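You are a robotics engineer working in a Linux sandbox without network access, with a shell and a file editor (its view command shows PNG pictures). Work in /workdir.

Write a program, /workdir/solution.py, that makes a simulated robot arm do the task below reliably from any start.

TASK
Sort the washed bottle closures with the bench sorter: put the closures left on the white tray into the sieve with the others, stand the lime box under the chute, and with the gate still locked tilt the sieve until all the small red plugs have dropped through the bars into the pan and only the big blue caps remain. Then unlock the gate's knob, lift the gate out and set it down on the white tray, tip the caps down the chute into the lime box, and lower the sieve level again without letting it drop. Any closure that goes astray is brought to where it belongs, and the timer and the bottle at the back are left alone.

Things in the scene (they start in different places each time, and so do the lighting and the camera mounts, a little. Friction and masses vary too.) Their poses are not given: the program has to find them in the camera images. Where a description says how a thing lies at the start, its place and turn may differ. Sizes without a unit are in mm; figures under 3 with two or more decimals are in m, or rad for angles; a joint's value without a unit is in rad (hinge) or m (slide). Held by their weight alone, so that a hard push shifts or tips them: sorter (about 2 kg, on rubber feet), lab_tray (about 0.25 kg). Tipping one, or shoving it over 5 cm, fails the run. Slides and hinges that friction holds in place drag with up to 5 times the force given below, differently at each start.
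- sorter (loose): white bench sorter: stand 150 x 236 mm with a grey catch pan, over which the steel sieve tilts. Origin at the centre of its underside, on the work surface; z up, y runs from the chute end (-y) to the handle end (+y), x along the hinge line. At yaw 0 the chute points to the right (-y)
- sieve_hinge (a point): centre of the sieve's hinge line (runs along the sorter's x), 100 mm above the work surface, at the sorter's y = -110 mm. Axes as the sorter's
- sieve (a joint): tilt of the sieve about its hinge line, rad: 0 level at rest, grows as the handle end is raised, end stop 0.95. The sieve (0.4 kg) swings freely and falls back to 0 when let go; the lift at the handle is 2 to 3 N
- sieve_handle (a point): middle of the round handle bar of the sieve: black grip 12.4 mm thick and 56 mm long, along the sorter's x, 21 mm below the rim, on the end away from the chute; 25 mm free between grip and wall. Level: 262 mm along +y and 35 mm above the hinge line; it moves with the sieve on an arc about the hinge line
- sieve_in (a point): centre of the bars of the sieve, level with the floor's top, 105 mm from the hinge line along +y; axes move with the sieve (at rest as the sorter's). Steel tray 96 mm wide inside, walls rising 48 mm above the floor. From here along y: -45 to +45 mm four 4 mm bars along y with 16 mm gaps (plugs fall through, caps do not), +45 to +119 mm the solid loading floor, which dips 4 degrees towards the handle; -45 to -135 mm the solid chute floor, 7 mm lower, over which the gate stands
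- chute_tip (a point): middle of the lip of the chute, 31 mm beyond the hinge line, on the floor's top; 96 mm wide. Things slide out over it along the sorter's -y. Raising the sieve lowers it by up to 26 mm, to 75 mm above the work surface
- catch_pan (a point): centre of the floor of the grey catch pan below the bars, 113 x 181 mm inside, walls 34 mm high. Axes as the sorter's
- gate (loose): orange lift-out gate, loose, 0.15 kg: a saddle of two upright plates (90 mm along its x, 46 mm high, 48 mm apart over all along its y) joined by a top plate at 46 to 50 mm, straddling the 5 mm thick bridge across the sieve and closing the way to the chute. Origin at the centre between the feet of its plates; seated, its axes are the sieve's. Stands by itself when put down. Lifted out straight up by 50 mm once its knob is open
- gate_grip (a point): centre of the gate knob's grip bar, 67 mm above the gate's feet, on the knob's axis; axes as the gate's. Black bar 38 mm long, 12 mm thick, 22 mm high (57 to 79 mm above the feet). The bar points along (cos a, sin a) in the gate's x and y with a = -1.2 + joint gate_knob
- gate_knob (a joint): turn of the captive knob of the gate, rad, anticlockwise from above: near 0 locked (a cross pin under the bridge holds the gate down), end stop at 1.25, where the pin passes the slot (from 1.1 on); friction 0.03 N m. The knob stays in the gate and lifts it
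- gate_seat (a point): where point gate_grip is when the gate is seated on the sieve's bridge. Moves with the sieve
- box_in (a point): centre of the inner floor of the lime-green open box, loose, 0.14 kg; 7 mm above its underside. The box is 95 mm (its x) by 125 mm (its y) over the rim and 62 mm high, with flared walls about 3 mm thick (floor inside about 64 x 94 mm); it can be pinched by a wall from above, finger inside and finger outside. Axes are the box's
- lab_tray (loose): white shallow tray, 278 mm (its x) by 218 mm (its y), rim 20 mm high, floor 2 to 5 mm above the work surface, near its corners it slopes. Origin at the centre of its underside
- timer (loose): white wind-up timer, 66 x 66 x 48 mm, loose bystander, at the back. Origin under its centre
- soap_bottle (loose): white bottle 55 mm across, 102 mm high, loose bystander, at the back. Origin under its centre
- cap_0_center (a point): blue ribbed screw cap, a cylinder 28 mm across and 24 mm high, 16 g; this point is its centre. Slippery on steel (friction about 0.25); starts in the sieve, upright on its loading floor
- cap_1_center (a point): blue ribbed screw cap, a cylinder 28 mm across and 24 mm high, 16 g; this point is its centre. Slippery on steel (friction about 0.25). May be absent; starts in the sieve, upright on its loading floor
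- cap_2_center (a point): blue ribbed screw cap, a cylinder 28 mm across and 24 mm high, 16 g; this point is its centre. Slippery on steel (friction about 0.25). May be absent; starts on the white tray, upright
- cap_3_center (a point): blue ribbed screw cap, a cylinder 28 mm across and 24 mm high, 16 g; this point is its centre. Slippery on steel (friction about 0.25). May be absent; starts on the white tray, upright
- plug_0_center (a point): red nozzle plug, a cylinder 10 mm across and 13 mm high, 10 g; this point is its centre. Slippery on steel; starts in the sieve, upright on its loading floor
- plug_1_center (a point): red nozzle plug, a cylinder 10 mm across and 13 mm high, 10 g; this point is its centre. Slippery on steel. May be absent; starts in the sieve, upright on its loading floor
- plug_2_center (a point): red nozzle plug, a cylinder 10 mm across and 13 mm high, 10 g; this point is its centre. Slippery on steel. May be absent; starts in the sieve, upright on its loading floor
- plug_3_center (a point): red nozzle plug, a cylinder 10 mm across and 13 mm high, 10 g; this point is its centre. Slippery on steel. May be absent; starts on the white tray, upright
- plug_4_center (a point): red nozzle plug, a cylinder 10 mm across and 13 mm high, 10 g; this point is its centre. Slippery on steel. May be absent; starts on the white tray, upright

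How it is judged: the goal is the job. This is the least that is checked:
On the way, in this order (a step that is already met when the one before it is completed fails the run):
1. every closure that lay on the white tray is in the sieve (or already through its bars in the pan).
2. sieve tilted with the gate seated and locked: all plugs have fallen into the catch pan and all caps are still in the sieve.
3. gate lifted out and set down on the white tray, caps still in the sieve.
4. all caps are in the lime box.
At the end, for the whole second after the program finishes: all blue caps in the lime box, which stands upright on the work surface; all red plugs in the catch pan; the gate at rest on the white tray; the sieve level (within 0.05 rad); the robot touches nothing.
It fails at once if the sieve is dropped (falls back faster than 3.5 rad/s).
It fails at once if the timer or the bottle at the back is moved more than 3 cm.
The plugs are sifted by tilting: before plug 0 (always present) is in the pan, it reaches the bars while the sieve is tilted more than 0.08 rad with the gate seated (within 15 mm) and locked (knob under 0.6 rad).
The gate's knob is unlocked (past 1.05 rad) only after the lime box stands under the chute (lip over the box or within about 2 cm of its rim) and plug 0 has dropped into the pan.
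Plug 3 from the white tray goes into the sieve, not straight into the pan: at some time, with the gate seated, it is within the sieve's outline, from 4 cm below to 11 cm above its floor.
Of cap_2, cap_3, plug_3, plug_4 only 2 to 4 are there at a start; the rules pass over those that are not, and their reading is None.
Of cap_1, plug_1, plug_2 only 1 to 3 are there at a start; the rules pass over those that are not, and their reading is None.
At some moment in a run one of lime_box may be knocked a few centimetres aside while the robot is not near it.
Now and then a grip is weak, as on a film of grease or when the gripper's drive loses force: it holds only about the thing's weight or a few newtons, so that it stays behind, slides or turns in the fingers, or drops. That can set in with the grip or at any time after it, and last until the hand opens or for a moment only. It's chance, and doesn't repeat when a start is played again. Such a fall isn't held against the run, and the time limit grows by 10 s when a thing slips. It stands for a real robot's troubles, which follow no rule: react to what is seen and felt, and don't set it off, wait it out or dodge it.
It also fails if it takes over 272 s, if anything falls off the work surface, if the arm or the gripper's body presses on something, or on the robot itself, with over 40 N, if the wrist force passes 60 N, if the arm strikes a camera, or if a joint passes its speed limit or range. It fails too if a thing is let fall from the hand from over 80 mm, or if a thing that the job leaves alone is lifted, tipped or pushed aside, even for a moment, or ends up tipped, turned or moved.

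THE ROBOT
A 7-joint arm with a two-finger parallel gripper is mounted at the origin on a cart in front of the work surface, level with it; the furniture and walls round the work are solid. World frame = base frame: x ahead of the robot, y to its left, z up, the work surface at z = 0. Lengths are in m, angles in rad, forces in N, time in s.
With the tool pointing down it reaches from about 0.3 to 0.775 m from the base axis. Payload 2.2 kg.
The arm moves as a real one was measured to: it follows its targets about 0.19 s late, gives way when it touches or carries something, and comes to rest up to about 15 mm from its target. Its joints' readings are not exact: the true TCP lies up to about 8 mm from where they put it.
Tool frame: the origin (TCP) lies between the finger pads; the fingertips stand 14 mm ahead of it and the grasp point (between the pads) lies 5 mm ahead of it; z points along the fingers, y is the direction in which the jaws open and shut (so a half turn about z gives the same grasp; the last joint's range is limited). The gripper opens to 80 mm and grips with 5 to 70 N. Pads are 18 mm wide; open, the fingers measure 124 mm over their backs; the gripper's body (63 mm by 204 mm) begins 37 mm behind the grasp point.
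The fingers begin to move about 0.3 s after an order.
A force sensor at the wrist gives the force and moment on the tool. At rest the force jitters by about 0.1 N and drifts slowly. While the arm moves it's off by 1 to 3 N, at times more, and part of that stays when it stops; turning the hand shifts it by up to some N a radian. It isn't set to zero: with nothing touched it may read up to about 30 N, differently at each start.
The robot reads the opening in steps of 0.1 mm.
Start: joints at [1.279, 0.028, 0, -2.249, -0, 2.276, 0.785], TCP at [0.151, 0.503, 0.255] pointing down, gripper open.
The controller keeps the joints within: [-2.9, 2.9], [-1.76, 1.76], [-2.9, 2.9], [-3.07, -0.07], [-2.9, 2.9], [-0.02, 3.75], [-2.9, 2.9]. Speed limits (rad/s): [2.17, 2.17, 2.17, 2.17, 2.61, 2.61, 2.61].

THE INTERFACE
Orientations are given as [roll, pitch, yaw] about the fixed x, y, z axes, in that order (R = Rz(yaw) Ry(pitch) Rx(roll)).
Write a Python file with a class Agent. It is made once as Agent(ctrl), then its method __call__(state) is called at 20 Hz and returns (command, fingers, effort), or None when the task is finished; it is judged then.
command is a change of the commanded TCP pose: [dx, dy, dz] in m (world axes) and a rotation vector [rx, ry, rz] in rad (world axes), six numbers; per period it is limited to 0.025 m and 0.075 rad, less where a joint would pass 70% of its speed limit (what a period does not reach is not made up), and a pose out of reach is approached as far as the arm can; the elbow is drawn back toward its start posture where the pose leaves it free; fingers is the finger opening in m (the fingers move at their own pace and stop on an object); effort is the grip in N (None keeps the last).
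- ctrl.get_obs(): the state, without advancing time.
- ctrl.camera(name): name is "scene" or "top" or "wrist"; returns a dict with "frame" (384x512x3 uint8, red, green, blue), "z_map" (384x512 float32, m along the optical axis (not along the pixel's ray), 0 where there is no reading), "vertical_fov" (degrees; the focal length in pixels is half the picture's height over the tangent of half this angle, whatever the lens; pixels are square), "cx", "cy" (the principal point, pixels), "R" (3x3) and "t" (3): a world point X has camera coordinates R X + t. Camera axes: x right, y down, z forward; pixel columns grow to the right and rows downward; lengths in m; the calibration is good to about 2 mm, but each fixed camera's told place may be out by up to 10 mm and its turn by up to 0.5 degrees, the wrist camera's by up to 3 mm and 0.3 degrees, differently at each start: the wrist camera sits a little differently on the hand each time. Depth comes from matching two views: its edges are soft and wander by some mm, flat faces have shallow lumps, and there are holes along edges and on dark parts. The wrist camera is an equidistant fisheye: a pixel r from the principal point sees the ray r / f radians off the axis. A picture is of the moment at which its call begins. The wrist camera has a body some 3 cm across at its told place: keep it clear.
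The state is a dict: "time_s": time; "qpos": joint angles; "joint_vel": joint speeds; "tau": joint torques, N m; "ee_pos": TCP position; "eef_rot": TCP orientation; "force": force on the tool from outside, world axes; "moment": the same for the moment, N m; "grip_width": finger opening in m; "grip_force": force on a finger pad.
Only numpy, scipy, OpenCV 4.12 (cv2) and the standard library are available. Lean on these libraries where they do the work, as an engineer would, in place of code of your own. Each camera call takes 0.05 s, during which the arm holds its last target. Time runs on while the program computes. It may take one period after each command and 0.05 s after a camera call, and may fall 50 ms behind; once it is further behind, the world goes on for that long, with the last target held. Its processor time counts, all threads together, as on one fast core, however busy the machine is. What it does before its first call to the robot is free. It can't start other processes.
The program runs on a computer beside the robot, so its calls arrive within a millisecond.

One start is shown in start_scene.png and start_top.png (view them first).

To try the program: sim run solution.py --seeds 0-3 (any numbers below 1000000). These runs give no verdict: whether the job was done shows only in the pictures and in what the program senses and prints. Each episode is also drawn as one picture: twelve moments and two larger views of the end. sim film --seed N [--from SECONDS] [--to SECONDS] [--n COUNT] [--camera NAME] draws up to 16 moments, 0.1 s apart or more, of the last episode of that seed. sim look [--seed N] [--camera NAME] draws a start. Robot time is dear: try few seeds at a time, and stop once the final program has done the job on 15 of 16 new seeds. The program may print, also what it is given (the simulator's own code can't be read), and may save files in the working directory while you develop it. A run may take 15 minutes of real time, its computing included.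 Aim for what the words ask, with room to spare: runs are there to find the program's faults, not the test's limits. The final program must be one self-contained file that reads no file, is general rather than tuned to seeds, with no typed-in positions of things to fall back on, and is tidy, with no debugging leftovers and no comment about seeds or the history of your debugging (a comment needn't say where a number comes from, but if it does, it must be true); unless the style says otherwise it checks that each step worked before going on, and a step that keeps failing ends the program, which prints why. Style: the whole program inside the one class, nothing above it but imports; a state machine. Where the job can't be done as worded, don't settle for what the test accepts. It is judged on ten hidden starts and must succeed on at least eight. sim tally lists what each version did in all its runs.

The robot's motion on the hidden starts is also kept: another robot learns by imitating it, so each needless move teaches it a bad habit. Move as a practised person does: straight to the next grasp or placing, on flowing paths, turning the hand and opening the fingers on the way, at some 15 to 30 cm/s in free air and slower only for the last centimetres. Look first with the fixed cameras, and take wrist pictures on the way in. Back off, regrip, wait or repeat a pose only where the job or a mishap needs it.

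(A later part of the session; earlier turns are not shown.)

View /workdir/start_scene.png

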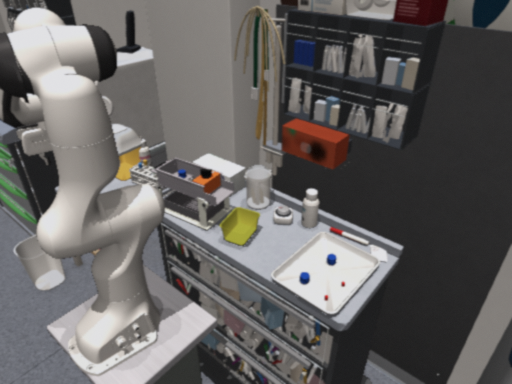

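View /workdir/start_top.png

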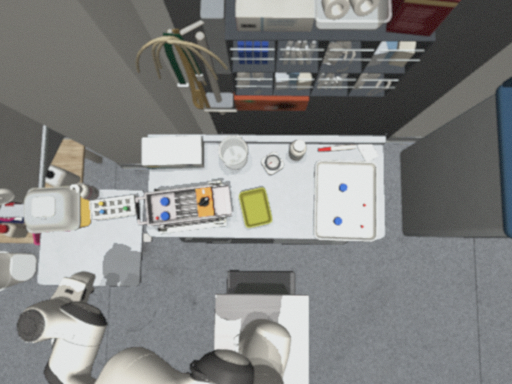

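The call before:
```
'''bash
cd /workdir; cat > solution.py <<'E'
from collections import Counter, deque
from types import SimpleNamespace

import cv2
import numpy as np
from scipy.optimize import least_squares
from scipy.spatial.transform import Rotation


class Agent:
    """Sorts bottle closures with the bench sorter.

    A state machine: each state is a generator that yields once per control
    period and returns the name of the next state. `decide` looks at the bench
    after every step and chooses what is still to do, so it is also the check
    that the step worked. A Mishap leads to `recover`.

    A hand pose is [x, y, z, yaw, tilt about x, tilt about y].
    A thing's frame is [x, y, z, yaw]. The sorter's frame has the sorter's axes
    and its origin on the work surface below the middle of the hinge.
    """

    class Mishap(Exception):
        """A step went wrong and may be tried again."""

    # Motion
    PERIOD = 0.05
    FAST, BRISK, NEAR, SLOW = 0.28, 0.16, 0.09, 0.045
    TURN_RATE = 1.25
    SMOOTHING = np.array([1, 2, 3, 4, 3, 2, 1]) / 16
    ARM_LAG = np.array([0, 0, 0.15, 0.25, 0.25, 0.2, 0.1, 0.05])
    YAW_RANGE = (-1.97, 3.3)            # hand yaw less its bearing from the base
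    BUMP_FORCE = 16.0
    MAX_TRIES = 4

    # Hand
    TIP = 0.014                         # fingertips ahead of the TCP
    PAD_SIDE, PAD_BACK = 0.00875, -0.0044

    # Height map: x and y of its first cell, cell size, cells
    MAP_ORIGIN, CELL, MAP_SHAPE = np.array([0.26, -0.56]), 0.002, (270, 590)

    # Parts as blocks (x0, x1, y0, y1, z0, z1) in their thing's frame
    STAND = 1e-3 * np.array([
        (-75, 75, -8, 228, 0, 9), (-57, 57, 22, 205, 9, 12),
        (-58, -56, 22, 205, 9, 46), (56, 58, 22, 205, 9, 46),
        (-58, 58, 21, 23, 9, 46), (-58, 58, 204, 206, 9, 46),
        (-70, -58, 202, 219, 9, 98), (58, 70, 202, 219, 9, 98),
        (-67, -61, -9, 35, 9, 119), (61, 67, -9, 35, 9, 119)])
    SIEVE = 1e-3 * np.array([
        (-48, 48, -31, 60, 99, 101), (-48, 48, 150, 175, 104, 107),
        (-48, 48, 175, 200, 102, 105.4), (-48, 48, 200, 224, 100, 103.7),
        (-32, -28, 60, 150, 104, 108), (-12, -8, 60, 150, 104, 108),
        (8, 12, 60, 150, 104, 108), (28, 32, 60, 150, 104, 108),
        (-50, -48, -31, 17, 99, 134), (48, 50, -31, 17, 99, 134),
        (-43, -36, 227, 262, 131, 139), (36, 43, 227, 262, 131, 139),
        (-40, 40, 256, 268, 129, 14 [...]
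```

        return heights + np.float32(self.sorter[2])

    def stamp(self, heights, frame, blocks):
        for x0, x1, y0, y1, _, top in blocks[np.argsort(blocks[:, 5])]:
            corners = self.to_world(frame, [(x0, y0, 0), (x1, y0, 0), (x1, y1, 0), (x0, y1, 0)])
            cv2.fillConvexPoly(heights, self.cells(corners)[:, ::-1].astype(np.int32), float(top))

    def cells(self, points):
        index = np.rint((np.asarray(points)[..., :2] - self.MAP_ORIGIN) / self.CELL).astype(int)
        return np.clip(index, 0, np.array(self.MAP_SHAPE) - 1)

    def widen(self, heights, margin):
        size = 2 * round(margin / self.CELL) + 1
        return cv2.dilate(heights, cv2.getStructuringElement(cv2.MORPH_ELLIPSE, (size, size)))

    def headroom(self, points, *reliefs):
        """Least height of each set of points over each relief."""
        index = self.cells(points)
        index = index[..., 0] * self.MAP_SHAPE[1] + index[..., 1]
        return [(points[..., 2] - heights.ravel()[index]).min(-1) for heights in reliefs]

    def sweep(self, poses, outline):
        return outline @ self.rotation(poses).transpose(0, 2, 1) + poses[:, None, :3]

    def choose(self, poses, costs, outline, heights, what):
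        """The cheapest pose that the wrist can take and that leaves room round the hand."""
        poses, costs = np.array(poses), np.array(costs)
        usable = self.yaw_allowed(poses)
        poses, costs = poses[usable], costs[usable]
        margins, prices = (0.01, 0.006, 0.004, 0.002), np.array([0, 0.5, 1.5, 4])
        rooms = self.headroom(self.sweep(poses, outline), *(self.widen(heights, m) for m in margins))
        totals = np.where(np.array(rooms) > 0, costs + prices[:, None], np.inf).min(0)
        if not np.isfinite(totals).any():
            raise self.Mishap(f"no room for the hand to {what}")
        return poses[totals.argmin()]

    def yaw_allowed(self, poses):
        turn = poses[..., 3] - np.arctan2(poses[..., 1], poses[..., 0])
        return (turn > self.YAW_RANGE[0]) & (turn < self.YAW_RANGE[1])

    def travel(self, goal):
        """Queue the shortest path to `goal` that keeps hand and load above the relief."""
        start = self.route_end()
        load = ()
        if self.held and self.held.name == "gate":
            load = np.vstack([self.ring(radius, self.gate_hang) for radius in (0.025, 0.05)])
        elif self.held:
            load = self.ring(0.01, self.TIP + self.CLOSURES[self.held.name].tips)
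        share = np.linspace(0, 1, 25)
        poses = start + share[:, None] * (goal - start)
        points = self.sweep(poses, self.hand_outline(0.04, load))
        room, = self.headroom(points, self.widen(self.relief(), 0.016))
        heights = poses[:, 2] + np.maximum(0.02 - room, 0)
        if self.held:
            heights[0] = max(heights[0], self.held.height + 0.025)
        corners = [0]
        while corners[-1] < len(share) - 1:
            i = corners[-1]
            slopes = (heights[i + 1:] - heights[i]) / (share[i + 1:] - share[i])
            corners.append(len(share) - 1 - int(np.argmax(slopes[::-1].round(6))))
        poses[:, 2] = heights
        self.clear_height = heights[0] - 0.02
        for i in corners:
            self.go(poses[i], self.FAST if i else self.BRISK)
        self.go(goal, self.BRISK)

    def closure_grasp(self, closure, yaw, tilt):
        tips = closure.support + self.CLOSURES[closure.kind].tips + 0.005 * np.hypot(*tilt)
        return self.pose([*closure.at[:2], tips + 0.004], yaw, tilt, depth=self.TIP - 0.004)

    def plan_closure_grasp(self, closure, next_yaw):
        heights = self.relief(without=closure)
        floor = heights[tuple(self.cells(closure.at))]
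        closure.support = floor if floor < closure.at[2] + 0.008 else self.sorter[2]
        poses, costs = [], []
        for yaw in next_yaw + np.radians(np.arange(-270, 271, 15)):
            for lean in (0, -0.35, 0.35, -0.7):
                poses.append(self.closure_grasp(closure, yaw, lean * np.array([-np.sin(yaw), np.cos(yaw)])))
                costs.append(0.3 * abs(yaw - self.aim[3]) + 0.35 * abs(yaw - next_yaw) + 6 * abs(lean))
        outline = self.hand_outline(self.CLOSURES[closure.kind].opening)
        return self.choose(poses, costs, outline, heights, f"pick up a {closure.kind}")

    def plan_release(self, name):
        """Where to let go: caps over a gap between two bars, plugs on the loading floor."""
        kind = self.CLOSURES[name]
        frame, height, floor = self.sorter, 0.135, 0.111
        if name == "plug":
            spots = [(x, y, 0.2 - y) for x in np.arange(-0.03, 0.031, 0.0075)
                     for y in (0.168, 0.18, 0.192, 0.2, 0.208)]
        elif self.gate_place == "seat" or not self.box_catches(self.box) and not self.poured:
            lanes = Counter(np.sign(at[0]) for other, at in self.loaded if other == "cap")
            spots = [(0.02 * side, y, 2 * lanes[side] + 3 * (0.18 - y)) for side in (-1, 1)
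                     for y in np.arange(0.1, 0.185, 0.007)]
        else:
            frame, height, floor = self.box, 0.075, 0.051
            spots = [(x, y, 20 * np.hypot(x, y)) for x in (-0.015, 0, 0.015) for y in (-0.03, 0, 0.03)]
        spots, yaws = np.array(spots), frame[3] + np.radians(np.arange(-160, 201, 10))
        places = self.to_world(frame, np.c_[spots[:, :2], np.full(len(spots), height)])
        poses = np.zeros((len(spots), len(yaws), 6))
        poses[..., :3], poses[..., 3] = places[:, None], yaws
        costs = spots[:, 2:] + 0.3 * abs(yaws - self.aim[3]) + 0.15 * abs(yaws)
        outline = self.hand_outline(2 * kind.radius + 0.006, self.ring(kind.radius, height - floor))
        return self.choose(poses.reshape(-1, 6), costs.ravel(), outline, self.relief(), f"put a {name} in")

    def box_path(self, start, via, goal):
        """Frames of the box, carried just above the bench and turned as it goes."""
        share = np.linspace(0, 1, 13)[:, None]
        frames = start + share * (goal - start)
        frames[:, :2] += 4 * share * (1 - share) * via
        frames[:, 2] += 0.018
        return frames

    def plan_box_move(self):
        """Choose the wall to pinch and the way to the chute.

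        The hand ends beside the chute with its camera pointing away from it. The
        box stands across the chute, or along it if that spares much turning.
        """
        options = []
        for quarter in range(-4, 5):
            across = quarter % 2 == 0
            yaw = quarter * np.pi / 2
            ahead, left = np.array([np.cos(yaw), np.sin(yaw)]), np.array([-np.sin(yaw), np.cos(yaw)])
            wall = self.BOX_WALL[int(across)] + self.BOX_FLARE * 0.05
            centre = self.to_world(self.sorter, [0, -0.016 - self.BOX_RIM[int(not across)], 0])
            goal = np.r_[centre[:2], self.box[2], self.sorter[3] - np.pi / 2 - yaw]
            for side in (-1, 1):
                place = side * wall * left + (0.013 if across else 0.003) * ahead
                hold = self.pose([*place, 0.05], yaw, -side * self.BOX_FLARE * ahead, depth=0.004)
                if self.yaw_allowed(self.pose_from(self.box, hold)):
                    cost = abs(goal[3] - self.box[3]) + 0.9 * (not across)
                    cost += 0.1 * self.pose_from(goal, hold)[0]
                    options.append(SimpleNamespace(hold=hold, goal=goal, cost=cost))
        shell = np.array([(x * half[0], y * half[1], z) for z in (0, 0.025, self.BOX_HEIGHT)
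                          for half in [self.BOX_WALL + 0.002 + self.BOX_FLARE * z]
                          for x in np.linspace(-1, 1, 9) for y in np.linspace(-1, 1, 9)
                          if max(abs(x), abs(y)) == 1 and abs(x * y) < 1])
        bends = [self.to_world([0, 0, 0, self.sorter[3]], [x, y, 0])[:2] for x, y in (
            (0, 0), (0, -0.02), (-0.02, -0.02), (0.02, -0.02), (0, -0.04), (-0.04, -0.02), (-0.04, -0.05))]
        upper, lower = self.relief(box=False), self.relief(box=False, sieve=False)
        outline = self.hand_outline(0.03)
        for margin in (0.01, 0.006, 0.002):
            for_hand, for_box = self.widen(upper, margin + 0.002), self.widen(lower, margin)
            for option in sorted(options, key=lambda o: o.cost):
                hand = self.sweep(option.hold[None], outline)[0]
                ends = np.array([self.to_world(frame, hand) for frame in (self.box, option.goal)])
                if self.headroom(ends, for_hand)[0].min() < 0:
                    continue
                for option.via in bends:
                    frames = self.box_path(self.box, option.via, option.goal)[1:-1]
                    if all(self.headroom(np.array([self.to_world(f, body) for f in frames]), heights)[0].min() > 0
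                           for body, heights in ((shell, for_box), (hand, for_hand))):
                        return option
        raise self.Mishap("no free way for the box to the chute")

    def box_catches(self, box, slack=0.0):
        """Whether the box's opening takes in all that can slide off the chute."""
        landing = self.to_world(self.sorter, [(x, y, 0) for x in (-0.034, 0.034) for y in (-0.031, -0.08)])
        return (abs(self.to_local(box, landing)[:, :2]) < self.BOX_RIM - 0.003 + slack).all()

    def plan_gate_spot(self):
        spots = [(x, y) for x in (0, -0.05, 0.05) for y in (0, -0.03, 0.03)]
        floor = self.sorter[2] + 0.004
        poses = [np.r_[self.to_world(self.tray, [x, y, 0])[:2], floor + self.gate_hang, yaw, 0, 0]
                 for x, y in spots for yaw in (self.aim[3], 0)]
        costs = [10 * np.hypot(*(p[:2] - self.tray[:2])) + abs(p[3] - self.aim[3]) for p in poses]
        load = np.vstack([self.ring(radius, self.gate_hang - 0.004) for radius in (0.025, 0.05)])
        return self.choose(poses, costs, self.hand_outline(0.03, load), self.relief(), "put the gate down")

    def gate_grasp(self, points, near_yaw):
        """Grasp across the narrow way of the gate's highest part, and that part's width."""
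        top = np.percentile(points[:, 2], 98)
        slab = points[points[:, 2] > top - 0.012][:, :2]
        slab = slab[::1 + len(slab) // 500]
        yaws = near_yaw + np.radians(np.arange(-90, 90, 2))
        low, high = np.percentile(slab @ [-np.sin(yaws), np.cos(yaws)], (3, 97), axis=0)
        best = np.argmin(high - low)
        yaw = yaws[best]
        ahead, left = np.array([np.cos(yaw), np.sin(yaw)]), np.array([-np.sin(yaw), np.cos(yaw)])
        centre = left * (low + high)[best] / 2 + ahead * np.percentile(slab @ ahead, (3, 97)).mean()
        pose = self.pose([*centre, top - 0.006], yaw)
        if not self.yaw_allowed(pose):
            pose[3] -= np.pi * np.sign(yaw)
        return pose, (high - low)[best]

    # -------------------------------------------------------------- perception

    def look(self, name):
        """One picture as world points with colour masks."""
        shot = self.ctrl.camera(name)
        depth, rotation = shot["z_map"], np.asarray(shot["R"])
        focal = depth.shape[0] / 2 / np.tan(np.radians(shot["vertical_fov"]) / 2)
        if name not in self.lenses:
            rows, columns = np.indices(depth.shape)
            x, y = (columns - shot["cx"]) / focal, (rows - shot["cy"]) / focal
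            if name == "wrist":
                angle = np.hypot(x, y) + 1e-9
                x, y = x * np.tan(angle) / angle, y * np.tan(angle) / angle
            self.lenses[name] = np.dstack([x, y, np.ones_like(x)]).astype(np.float32)
        shift = self.camera_shift[name]
        if name == "wrist":
            shift = self.rotation(self.hand) @ shift
        eye = shift - rotation.T @ shot["t"]
        lens = self.lenses[name]
        xyz = cv2.transform(lens * depth[..., None], np.c_[rotation.T, eye])
        hue, saturation, value = cv2.split(cv2.cvtColor(shot["frame"], cv2.COLOR_RGB2HSV))
        vivid = (saturation > (110 if name == "wrist" else 60)) & (value > 35)
        orange = vivid & (hue >= 7) & (hue <= 19) & (saturation > 110)
        red = vivid & ((hue <= 4) | (hue >= 172))
        return SimpleNamespace(
            name=name, eye=eye, xyz=xyz, valid=depth > 0, focal=focal, lens=lens, rotation=rotation,
            orange=orange, dark=value < 50, lime=vivid & (hue >= 25) & (hue <= 40) & (saturation > 90),
            cap=vivid & (hue >= 102) & (hue <= 122) & (saturation > 130),
            plug=red & ~cv2.dilate(orange.astype(np.uint8), np.ones((3, 3))).astype(bool))

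    def cloud(self, view, mask=True, step=1):
        """Points of a picture that lie over the bench and are not the hand's own."""
        points = view.xyz[::step, ::step][(view.valid & mask)[::step, ::step]].astype(float)
        offset = (points[:, :2] - self.MAP_ORIGIN) / self.CELL
        keep = (offset > 0).all(1) & (offset < self.MAP_SHAPE).all(1) & (points[:, 2] > -0.02)
        tool = (points - self.hand[:3]) @ self.rotation(self.hand)
        keep &= (tool[:, 2] > self.TIP + 0.003) | (abs(tool[:, 0]) > np.where(tool[:, 2] < -0.025, 0.04, 0.014))
        return points[keep]

    @staticmethod
    def thin(points, count):
        return points[np.linspace(0, len(points) - 1, min(count, len(points))).astype(int)]

    @staticmethod
    def mode(values, width):
        """Middle of the densest stretch of `values`."""
        values = np.sort(values)
        ends = np.searchsorted(values, values + width)
        first = np.argmax(ends - np.arange(len(values)))
        return values[first:ends[first]].mean()

    def calibrate_wrist(self):
        """The faces of the finger pads show how the camera sits on the hand."""
        view = self.look("wrist")
        x, y, z = ((view.xyz[view.valid] - self.hand[:3]) @ self.rotation(self.hand)).T
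        gap = abs(y) - self.now["grip_width"] / 2
        pad = (abs(x) < 0.014) & (gap > -0.006) & (gap < 0.01) & (z > -0.009) & (z < 0.011)
        faces = [x[pad & (x > 0.004)], y[pad & (y > 0) & (x < 0.004) & (z > 0)],
                 y[pad & (y < 0) & (x < 0.004) & (z > 0)], z[pad & (z < 0) & (x < 0.005)]]
        if min(map(len, faces)) > 30:
            side, left, right, back = (self.mode(face, 0.0015) for face in faces)
            error = [side - self.PAD_SIDE, (left + right) / 2, back - self.PAD_BACK]
            self.camera_shift["wrist"] = -np.clip(error, -0.004, 0.004)

    def shift_camera(self, view, shift):
        self.camera_shift[view.name] = self.camera_shift[view.name] + shift
        view.eye, view.xyz = view.eye + shift, view.xyz + shift.astype(np.float32)

    def level(self, view):
        """Bring the work surface in a fixed camera's picture to z = 0."""
        heights = self.cloud(view, step=2)[:, 2]
        self.shift_camera(view, np.array([0, 0, -self.mode(heights[heights < 0.025], 0.005)]))
        return view

    def fit(self, points, distance, start, softness, stiffness, loss):
        """The frame near `start` that brings `points` onto a model's surface."""
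        def residuals(frame):
            return np.r_[distance(self.to_local(frame, points)), (frame - start) * stiffness]
        result = least_squares(residuals, start, loss=loss, f_scale=softness, max_nfev=12,
                               x_scale=[1, 1, 1, 10], ftol=1e-3)
        return result.x, np.minimum(abs(result.fun), 0.01).mean()

    def sorter_distance(self, points):
        blocks = np.vstack([self.STAND, self.SIEVE, self.SEATED_GATE[:int(self.gate_place == "seat")]])
        outside = [np.maximum(blocks[:, 2 * k] - points[:, k:k + 1], points[:, k:k + 1] - blocks[:, 2 * k + 1])
                   for k in range(3)]
        distance = np.sqrt(sum(np.maximum(o, 0) ** 2 for o in outside))
        return (distance + np.minimum(np.maximum.reduce(outside), 0)).min(1)

    def find_sorter(self, view):
        """Start from the orange gate and try the sieve on either side of it."""
        gate = self.cloud(view, view.orange)
        gate = gate[abs(gate[:, 2] - self.SEATED_GATE[0, 5]) < 0.02]
        if len(gate) < 30:
            raise self.Mishap("the sorter's gate is not in sight")
        gate = gate[np.linalg.norm(gate - np.median(gate, 0), axis=1) < 0.07]
        centre, size, angle = cv2.minAreaRect(gate[:, :2].astype(np.float32))
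        yaw = (np.radians(angle + 90 * (size[0] < size[1])) + np.pi / 2) % np.pi - np.pi / 2
        points = self.cloud(view)
        points = points[(np.linalg.norm(points[:, :2] - centre, axis=1) < 0.24) & (points[:, 2] > 0.09)]
        points = self.thin(points, 400)
        frames = [np.r_[self.to_world([*centre, 0, a], -self.KNOB)[:2], 0, a]
                  for a in yaw + np.r_[-0.2:0.21:0.04, np.pi + np.r_[-0.2:0.21:0.04]]]
        return min(frames, key=lambda f: np.minimum(abs(self.sorter_distance(self.to_local(f, points))), 0.012).sum())

    def fit_sorter(self, view, around=None, softness=0.0015):
        """Refine the sorter's frame, over all of it or for work near the point `around`."""
        points = self.cloud(view, ~(view.cap | view.plug | view.lime), 3 if view.name == "wrist" else 1)
        local = self.to_local(self.sorter, points)
        keep = (abs(local[:, 0]) < 0.07) & (abs(local[:, 1] - 0.12) < 0.17) & (abs(local[:, 2] - 0.13) < 0.042)
        if around is not None:
            keep &= abs(local[:, 1] - around[1]) < 0.1
        if keep.sum() < 150:
            return self.sorter
        stiffness = [0.3, 0.3, 0.3, 0.01 if around is None else 1.0]
        return self.fit(self.thin(points[keep], 500), self.sorter_distance, self.sorter,
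                        softness, stiffness, "cauchy")[0]

    def box_distance(self, points):
        corner = 0.01
        over = abs(points[:, :2]) - (self.BOX_WALL + self.BOX_FLARE * points[:, 2:] - corner)
        wall = np.linalg.norm(np.maximum(over, 0), axis=1) + np.minimum(over.max(1), 0) - corner
        to_wall = np.hypot(wall, np.maximum(points[:, 2] - self.BOX_HEIGHT, 0))
        return np.minimum(to_wall, np.hypot(points[:, 2] - 0.004, np.maximum(wall, 0)))

    def fit_box(self, views):
        clouds = [self.cloud(view, view.lime, 3 if view.name == "wrist" else 1) for view in views]
        clouds = [self.thin(p[p[:, 2] < 0.11], 250) for p in clouds]
        points = np.vstack(clouds)
        if len(points) < 60:
            if self.box is None:
                raise self.Mishap("the lime box is not in sight")
            return self.box
        middle = np.median(points, 0)
        points = points[np.linalg.norm(points - middle, axis=1) < 0.13]
        settings = (0.002, [0.1, 0.1, 2, 0.005], "soft_l1")
        fits = [] if self.box is None else [self.fit(points, self.box_distance, self.box, *settings)]
        if not fits or fits[0][1] > 0.0035:
            first = 0 if self.box is None else self.box[3]
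            fits += [self.fit(points, self.box_distance, np.r_[middle[:2], self.sorter[2], first + turn], *settings)
                     for turn in (-np.pi / 3, 0, np.pi / 3)]
        return min(fits, key=lambda f: f[1])[0]

    def map_bench(self, view):
        """Find the tray and keep a height map of all that stays put."""
        points = self.cloud(view) - [0, 0, self.sorter[2]]
        heights = np.zeros(self.MAP_SHAPE, np.float32)
        np.maximum.at(heights, tuple(self.cells(points).T), points[:, 2])
        heights = cv2.morphologyEx(heights, cv2.MORPH_CLOSE, np.ones((3, 3)))
        self.tray = self.find_tray(heights)
        heights = np.where(heights > 0.012, heights + 0.004, 0).astype(np.float32)
        for frame, blocks in ((self.sorter, self.STAND), (self.sorter, self.SIEVE),
                              (self.box, self.BOX), (self.tray, self.TRAY)):
            self.stamp(heights, frame, blocks * [1, 1, 1, 1, 0, 0] + 0.01 * np.array([-1, 1, -1, 1, 0, 0]))
        heights = cv2.morphologyEx(heights, cv2.MORPH_OPEN, np.ones((4, 4)), anchor=(2, 2))
        self.stamp(heights, self.tray, self.TRAY)
        heights[[0, -1]] = heights[:, [0, -1]] = 0
        self.bench = heights

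    def find_tray(self, heights):
        """Match the tray's rim to the low ridges of the height map."""
        coarse = cv2.resize(heights, None, fx=0.5, fy=0.5, interpolation=cv2.INTER_AREA)
        ridges = np.minimum(coarse, 0.03) - cv2.blur(np.minimum(coarse, 0.03), (7, 7))
        ridges = np.where(coarse < 0.025, np.clip(ridges, -0.002, 0.005), -0.002).astype(np.float32)
        best = (-np.inf,)
        for yaw in np.radians(np.arange(-90, 90, 3)):
            corners = self.to_world([0, 0, 0, yaw], [(x * 0.135, y * 0.105, 0) for x, y in
                                                     ((-1, -1), (1, -1), (1, 1), (-1, 1))])
            rim = np.zeros((91, 91), np.float32)
            cv2.polylines(rim, [np.rint(45 + corners[:, 1::-1] / (2 * self.CELL)).astype(np.int32)], True, 1, 2)
            _, score, _, cell = cv2.minMaxLoc(cv2.matchTemplate(ridges, rim / rim.sum(), cv2.TM_CCORR))
            best = max(best, (score, cell[1], cell[0], yaw))
        centre = self.MAP_ORIGIN + (np.array(best[1:3]) + 45.25) * 2 * self.CELL
        return np.r_[centre, self.sorter[2], best[3]]

    def find_closures(self, view):
        """Red and blue blobs of a closure's size, with their centres and what they rest on."""
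        found = []
        for name, kind in self.CLOSURES.items():
            count, labels, stats, _ = cv2.connectedComponentsWithStats(getattr(view, name).astype(np.uint8))
            for label in range(1, count):
                left, top, width, height, area = stats[label]
                if area < (20 if view.name == "wrist" else 2):
                    continue
                window = np.s_[max(top - 8, 0):top + height + 8, max(left - 8, 0):left + width + 8]
                blob, valid, xyz = labels[window] == label, view.valid[window], view.xyz[window]
                points = xyz[blob & valid]
                if len(points) < 0.3 * area:
                    continue
                middle = np.median(points, 0)
                size = area * (np.linalg.norm(middle - view.eye) / view.focal) ** 2
                if not (kind.area[0] < size < kind.area[1] and -0.01 < middle[2] < 0.4):
                    continue
                level = np.percentile(points[:, 2], 90) - kind.height / 2 if view.name == "wrist" else middle[2]
                level = max(level, 0.006)
                around = xyz[valid & ~cv2.dilate(blob.astype(np.uint8), np.ones((7, 7))).astype(bool)][:, 2]
                around = around[abs(around - level + kind.height / 2) < 0.007]
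                support = np.median(around) if len(around) > 20 else level - kind.height / 2
                rays = view.lens[window][blob]
                groups = np.zeros(len(rays), int)
                if name == "cap" and size > 1250e-6:
                    groups = cv2.kmeans(rays, max(2, round(size / 800e-6)), None,
                                        (cv2.TERM_CRITERIA_MAX_ITER, 10, 0), 2, cv2.KMEANS_PP_CENTERS)[1].ravel()
                for group in np.unique(groups):
                    ray = rays[groups == group].mean(0) @ view.rotation
                    at = view.eye + ray * (level - view.eye[2]) / ray[2]
                    found.append(SimpleNamespace(kind=name, at=at, support=support))
        return found

    def find_strays(self, views):
        """Closures that are neither in the sorter nor where they finally belong."""
        strays = []
        for view in views:
            known = [s.at for s in strays]
            for closure in self.find_closures(view):
                at = closure.at
                local = self.to_local(self.sorter, at)
                on_sorter = abs(local[0]) < 0.05 and -0.035 < local[1] < 0.08 and 0.09 < local[2] < 0.2
                in_box = (abs(self.to_local(self.box, at)[:2]) < self.BOX_RIM + 0.005).all() and at[2] < 0.09
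                if (self.in_sorter(at) or not (local[2] < 0.05 or on_sorter or in_box)
                        or not 0.3 < np.hypot(*at[:2]) < 0.78
                        or in_box and closure.kind == "cap" and self.gate_place != "seat"
                        or any(np.linalg.norm(at[:2] - other[:2]) < 0.025 for other in known + self.fixtures)):
                    continue
                strays.append(closure)
        return strays

    def in_sorter(self, point):
        x, y, z = self.to_local(self.sorter, point[:3])
        front = 0.015 if z < 0.09 else 0.06 if self.gate_place == "seat" else -0.035
        return abs(x) < 0.062 and front < y < 0.235

    def on_tray(self, point):
        return (abs(self.to_local(self.tray, point[:3])[:2]) < self.TRAY[0, [1, 3]]).all() and point[2] < 0.08

    def in_sieve(self, point, tilt):
        x, y, z = Rotation.from_rotvec([-tilt, 0, 0]).apply(self.to_local(self.sorter, point) - self.HINGE)
        return abs(x) < 0.055 and -0.03 < y < 0.235 and -0.012 < z < 0.06

    def count_in_sieve(self, view, kind, tilt):
        return sum(c.kind == kind and self.in_sieve(c.at, tilt) for c in self.find_closures(view))

    def note_load(self, view):
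        self.loaded = [(c.kind, self.to_local(self.sorter, c.at)[:2])
                       for c in self.find_closures(view) if self.in_sieve(c.at, 0)]

    def gate_cloud(self, view, near):
        """Points of the gate within reach of `near`: its orange body and the black knob on it."""
        body = self.cloud(view, view.orange)
        body = body[np.linalg.norm(body - near, axis=1) < 0.11]
        if len(body) < 20:
            return body
        middle = np.percentile(body, (5, 95), axis=0).mean(0)
        rest = self.cloud(view, ~view.orange & ~view.lime)
        above = rest[:, 2] - np.percentile(body[:, 2], 90)
        knob = (np.linalg.norm(rest[:, :2] - middle[:2], axis=1) < 0.032) & (above > 0.008) & (above < 0.035)
        return np.vstack([body, rest[knob]])

    def locate_gate(self, views):
        """Whether the gate is on its seat, on the tray or astray."""
        if self.gate_place == "seat" and self.gate_points is None:
            self.gate_points = self.to_world(self.sorter, self.KNOB)[None]
        for view in views:
            body = self.cloud(view, view.orange, 2 if view.name == "wrist" else 1)
            body = body[(body[:, 2] < 0.24) & (body[:, 0] < 0.72)]
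            if len(body) < (400 if view.name == "wrist" else 40):
                continue
            middle = np.median(body, 0)
            local = self.to_local(self.sorter, middle)
            seated = abs(local[0]) < 0.05 and abs(local[1] - self.KNOB[1]) < 0.032 and local[2] > 0.1
            self.gate_place = "seat" if seated else "tray" if self.on_tray(middle) else "astray"
            if not seated:
                self.gate_points = self.gate_cloud(view, middle)
            return

    # ------------------------------------------------------------------ motion

    def sense(self, state):
        first = self.now is None
        self.elapsed = self.PERIOD if first else state["time_s"] - self.now["time_s"]
        self.now = state
        turn = Rotation.from_euler("xyz", state["eef_rot"])
        up = -turn.apply([0, 0, 1])
        tilt = np.array([-up[1], up[0]]) / np.sinc(np.arccos(min(up[2], 1)) / np.pi)
        ahead = (Rotation.from_rotvec([*-tilt, 0]) * turn).apply([1, 0, 0])
        yaw, last = np.arctan2(ahead[1], ahead[0]), 0 if first else self.hand[3]
        self.hand = np.r_[state["ee_pos"], last + (yaw - last + np.pi) % (2 * np.pi) - np.pi, tilt]
        self.forces.append(turn.inv().apply(state["force"]))
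        if first:
            self.sent, self.bias = self.hand.copy(), np.zeros(6)
            self.stop()
            self.tare()
        self.force = turn.apply(np.mean(list(self.forces)[-2:], 0) - self.force_zero)

    def tare(self):
        self.force_zero = np.mean(self.forces, 0)

    def servo(self):
        """Move the aim along the route, smooth it, and correct the arm's lasting error."""
        for _ in range(int(np.clip(round(self.elapsed / self.PERIOD), 1, 2))):
            error = self.ARM_LAG @ self.plans - self.hand
            self.advance(self.PERIOD)
            self.aims.appendleft(self.aim)
            self.plans.appendleft(self.SMOOTHING @ self.aims)
        if self.correcting:
            limit = np.array([0.015, 0.015, 0.015, 0.08, 0.05, 0.05])
            self.bias = np.clip(self.bias + 0.13 * np.clip(error, -limit / 3, limit / 3), -limit, limit)
            self.push = 0.5 * np.clip(error, -limit, limit)
        step = self.plans[0] + self.bias + self.push - self.sent
        step /= max(1, np.linalg.norm(step[:3]) / 0.024, np.linalg.norm(step[3:]) / 0.072)
        turn = self.rotation(self.sent + step) @ self.rotation(self.sent).T
        self.sent = self.sent + step
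        return np.r_[step[:3], Rotation.from_matrix(turn).as_rotvec()]

    def advance(self, time):
        while self.route and time > 0:
            goal, speed = self.route[0]
            gap = goal - self.aim
            needed = max(np.linalg.norm(gap[:3]) / speed, np.linalg.norm(gap[3:]) / self.TURN_RATE)
            self.aim = self.route.popleft()[0] if needed <= time else self.aim + gap * time / needed
            time -= needed

    def go(self, pose, speed):
        self.route.append((np.array(pose, float), speed))

    def route_end(self):
        return self.route[-1][0] if self.route else self.aim

    def nudge(self, shift):
        for pose in [self.aim] + [pose for pose, _ in self.route]:
            pose[:3] += shift

    def stop(self):
        """Drop the route and stay where the hand now is."""
        self.route.clear()
        self.aim, self.push, self.correcting = self.hand.copy(), np.zeros(6), True
        self.aims = deque([self.hand.copy()] * len(self.SMOOTHING), len(self.SMOOTHING))
        self.plans = deque([self.hand.copy()] * len(self.ARM_LAG), len(self.ARM_LAG))

    def tick(self):
        """Let one period pass, watching the wrist force and the grip."""
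        yield
        if np.linalg.norm(self.force) > self.BUMP_FORCE:
            raise self.Mishap("the hand met something")
        if self.held and self.now["grip_width"] < 0.4 * self.held.width:
            name, self.held = self.held.name, None
            raise self.Mishap(f"the {name} slipped out of the fingers")

    def until(self, condition, timeout=15.0):
        end = self.now["time_s"] + timeout
        while not condition() and self.now["time_s"] < end - 1e-6:
            yield from self.tick()

    def pause(self, time):
        yield from self.until(lambda: False, time)

    def arrived(self, tolerance):
        return not self.route and np.linalg.norm(self.hand[:3] - self.aim[:3]) < tolerance

    def settle(self, tolerance, limit=np.inf):
        """Wait for the hand to reach the route's end; it must not press harder than `limit`."""
        def blocked():
            return self.force[2] > limit
        yield from self.until(lambda: not self.route or blocked())
        yield from self.until(lambda: self.arrived(tolerance) or blocked(), timeout=1.2)
        if blocked():
            if np.linalg.norm(self.hand[:3] - self.route_end()[:3]) > 0.006:
                raise self.Mishap("the fingers landed on something")
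            self.stop()

    # ---------------------------------------------------------------- geometry

    @staticmethod
    def rotation(pose):
        """Rotation matrix of the tool, for one pose or many."""
        zero = np.zeros_like(pose[..., 3])
        tilt = Rotation.from_rotvec(np.stack([pose[..., 4], pose[..., 5], zero], -1))
        return (tilt * Rotation.from_euler("xz", np.stack([zero + np.pi, pose[..., 3]], -1))).as_matrix()

    def pose(self, point, yaw, tilt=(0, 0), depth=0.0):
        """The pose that has `point` at `depth` ahead of the TCP."""
        pose = np.r_[point, yaw, tilt].astype(float)
        return self.backed(pose, depth) if depth else pose

    def backed(self, pose, distance):
        return np.r_[pose[:3] - distance * self.rotation(pose)[:, 2], pose[3:]]

    @staticmethod
    def spin(yaw):
        return np.array([[np.cos(yaw), -np.sin(yaw), 0], [np.sin(yaw), np.cos(yaw), 0], [0, 0, 1]])

    def to_world(self, frame, points):
        return np.asarray(points) @ self.spin(frame[3]).T + frame[:3]

    def to_local(self, frame, points):
        return (np.asarray(points) - frame[:3]) @ self.spin(frame[3])

    def pose_from(self, frame, local):
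        return np.r_[self.to_world(frame, local[:3]), local[3] + frame[3], self.spin(frame[3])[:2, :2] @ local[4:]]

    def pose_in(self, frame, pose):
        return np.r_[self.to_local(frame, pose[:3]), pose[3] - frame[3], pose[4:] @ self.spin(frame[3])[:2, :2]]
E
cat > dev/off.py <<'E'
import sys,time; sys.path.insert(0,'/workdir')
from util import *
from solution import Agent
np.set_printoptions(precision=4,suppress=True,linewidth=200)
class C:
    def camera(s,n): return s.d[n]
def tm(n,f,*a,**k):
    t=time.process_time(); r=f(*a,**k); T[n]=round((time.process_time()-t)*1e3); return r
cv2.setNumThreads(1)
def setup(d):
    c=C();c.d=d;a=Agent(c);a.sense(d['st']);a.calibrate_wrist()
    fx=[a.level(tm('look',a.look,n)) for n in('top','scene')]
    a.sorter=tm('find',a.find_sorter,fx[0]); s0=a.sorter
    seen=[tm('fit',a.fit_sorter,v,softness=.005) for v in fx]
    a.sorter=seen[0]; a.shift_camera(fx[1],seen[0][:3]-seen[1][:3])
    a.box=tm('box',a.fit_box,fx); tm('map',a.map_bench,fx[0])
    cl=[x for v in fx for x in tm('cl',a.find_closures,v)]
    a.fixtures=[x.at for x in cl if not a.on_tray(x.at) and not a.in_sorter(x.at)]
    a.strays=a.find_strays(fx); a.note_load(fx[0])
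    return a,c,fx,s0,seen
T={}
if __name__=='__main__':
  ims=[]
  for k in range(8):
    d=load(f'../data/start{k}.pkl'); a,c,fx,s0,seen=setup(d)
    print(k,'wrist',a.camera_shift['wrist']*1e3,'sorter',s0,seen,'\n  box',a.box,a.fit_box(fx[:1]),a.fit_box(fx[1:]),'tray',a.tray)
    print('  strays',[(s.kind,s.at.round(3)) for s in a.strays],'\n  fix',np.array(a.fixtures).round(2).tolist(),len(a.loaded))
    try:
        for s in a.strays:
            r=tm('rel',a.plan_release,s.kind); g=tm('gr',a.plan_closure_grasp,s,r[3]); l=a.pose_in(a.sorter,r); print('   ',s.kind,l[:4],g[3:]); a.loaded.append((s.kind,l[:2]))
        p=tm('pb',a.plan_box_move); print('   boxplan',p)
    except a.Mishap as m: print('   MISHAP',m)
    tm('trav',a.travel,g)
    print(T)
    ims.append(cv2.resize(hm(a.relief())[::-1,::-1],None,fx=1.5,fy=1.5,interpolation=0))
  save('H',np.vstack([np.hstack(ims[i:i+2]) for i in range(0,8,2)]))
  a,c,fx,s0,seen=setup(load('../data/start3.pkl'))
  log,pics=load('../data/ex1.pkl')
  for k in 'eeabcdfe':
    c.d=pics[k];a.sense(c.d['st']);v=a.look('wrist');a.sorter=tm('fs',a.fit_sorter,v,around=None if k in'ea' else a.HANDLE if k=='d' else a.KNOB);print(k,a.sorter,T['fs'],[(x.kind,a.to_local(a.sorter,x.at).round(3)) for x in a.find_closures(v)][:5])
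    if k in 'bc':
        g,w=a.gate_grasp(a.gate_cloud(v,a.to_world(a.sorter,a.KNOB)),-.6);print('  knob',a.pose_in(a.sorter,g),w)
    if k=='d':
        P=a.to_local(a.sorter,a.cloud(v));P=P[abs(P[:,0])<.025];i1=scat(P[:,1],P[:,2],P*0,.2,.29,.09,.17,9000)
    if k=='b':
        P=a.to_local(a.sorter,a.cloud(v));P=P[abs(P[:,0])<.025];i2=scat(P[:,1],P[:,2],P*0,0,.09,.12,.2,9000)
    if k=='f': print('  box',a.box,a.fit_box([v]))
  save('g',np.hstack([i1[:715],i2[:715]]))
E
cd dev; OPENBLAS_NUM_THREADS=1 python3 off.py
```

View /workdir/pics/H.png

View /workdir/pics/g.png

```text
0 wrist [0.9021 2.2469 0.0166] sorter [0.4561 0.124  0.     0.0662] [array([0.4567, 0.1225, 0.0018, 0.0852]), array([0.4672, 0.119 , 0.0034, 0.0917])] 
  box [ 0.4863 -0.0547 -0.0003  1.3119] [ 0.484  -0.0515 -0.0007  1.2829] [ 0.4875 -0.056   0.0019  1.3198] tray [ 0.473  -0.271   0.0018  0.    ]
  strays [('cap', array([ 0.465, -0.308,  0.023])), ('plug', array([ 0.455, -0.226,  0.009])), ('plug', array([ 0.394, -0.316,  0.006]))] 
  fix [[0.44, 0.84, 0.09], [0.76, 0.02, 0.31], [0.76, 0.01, 0.31], [0.75, -0.01, 0.32], [0.77, -0.02, 0.31], [0.76, -0.1, 0.31], [0.76, -0.11, 0.31], [0.84, -0.12, 0.24], [0.47, 0.58, 0.09], [0.05, 0.24, 0.08]] 3
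   MISHAP no room for the hand to put a cap in
Traceback (most recent call last):
  File "/workdir/dev/off.py", line 33, in <module>
    tm('trav',a.travel,g)
                       ^
NameError: name 'g' is not defined
```

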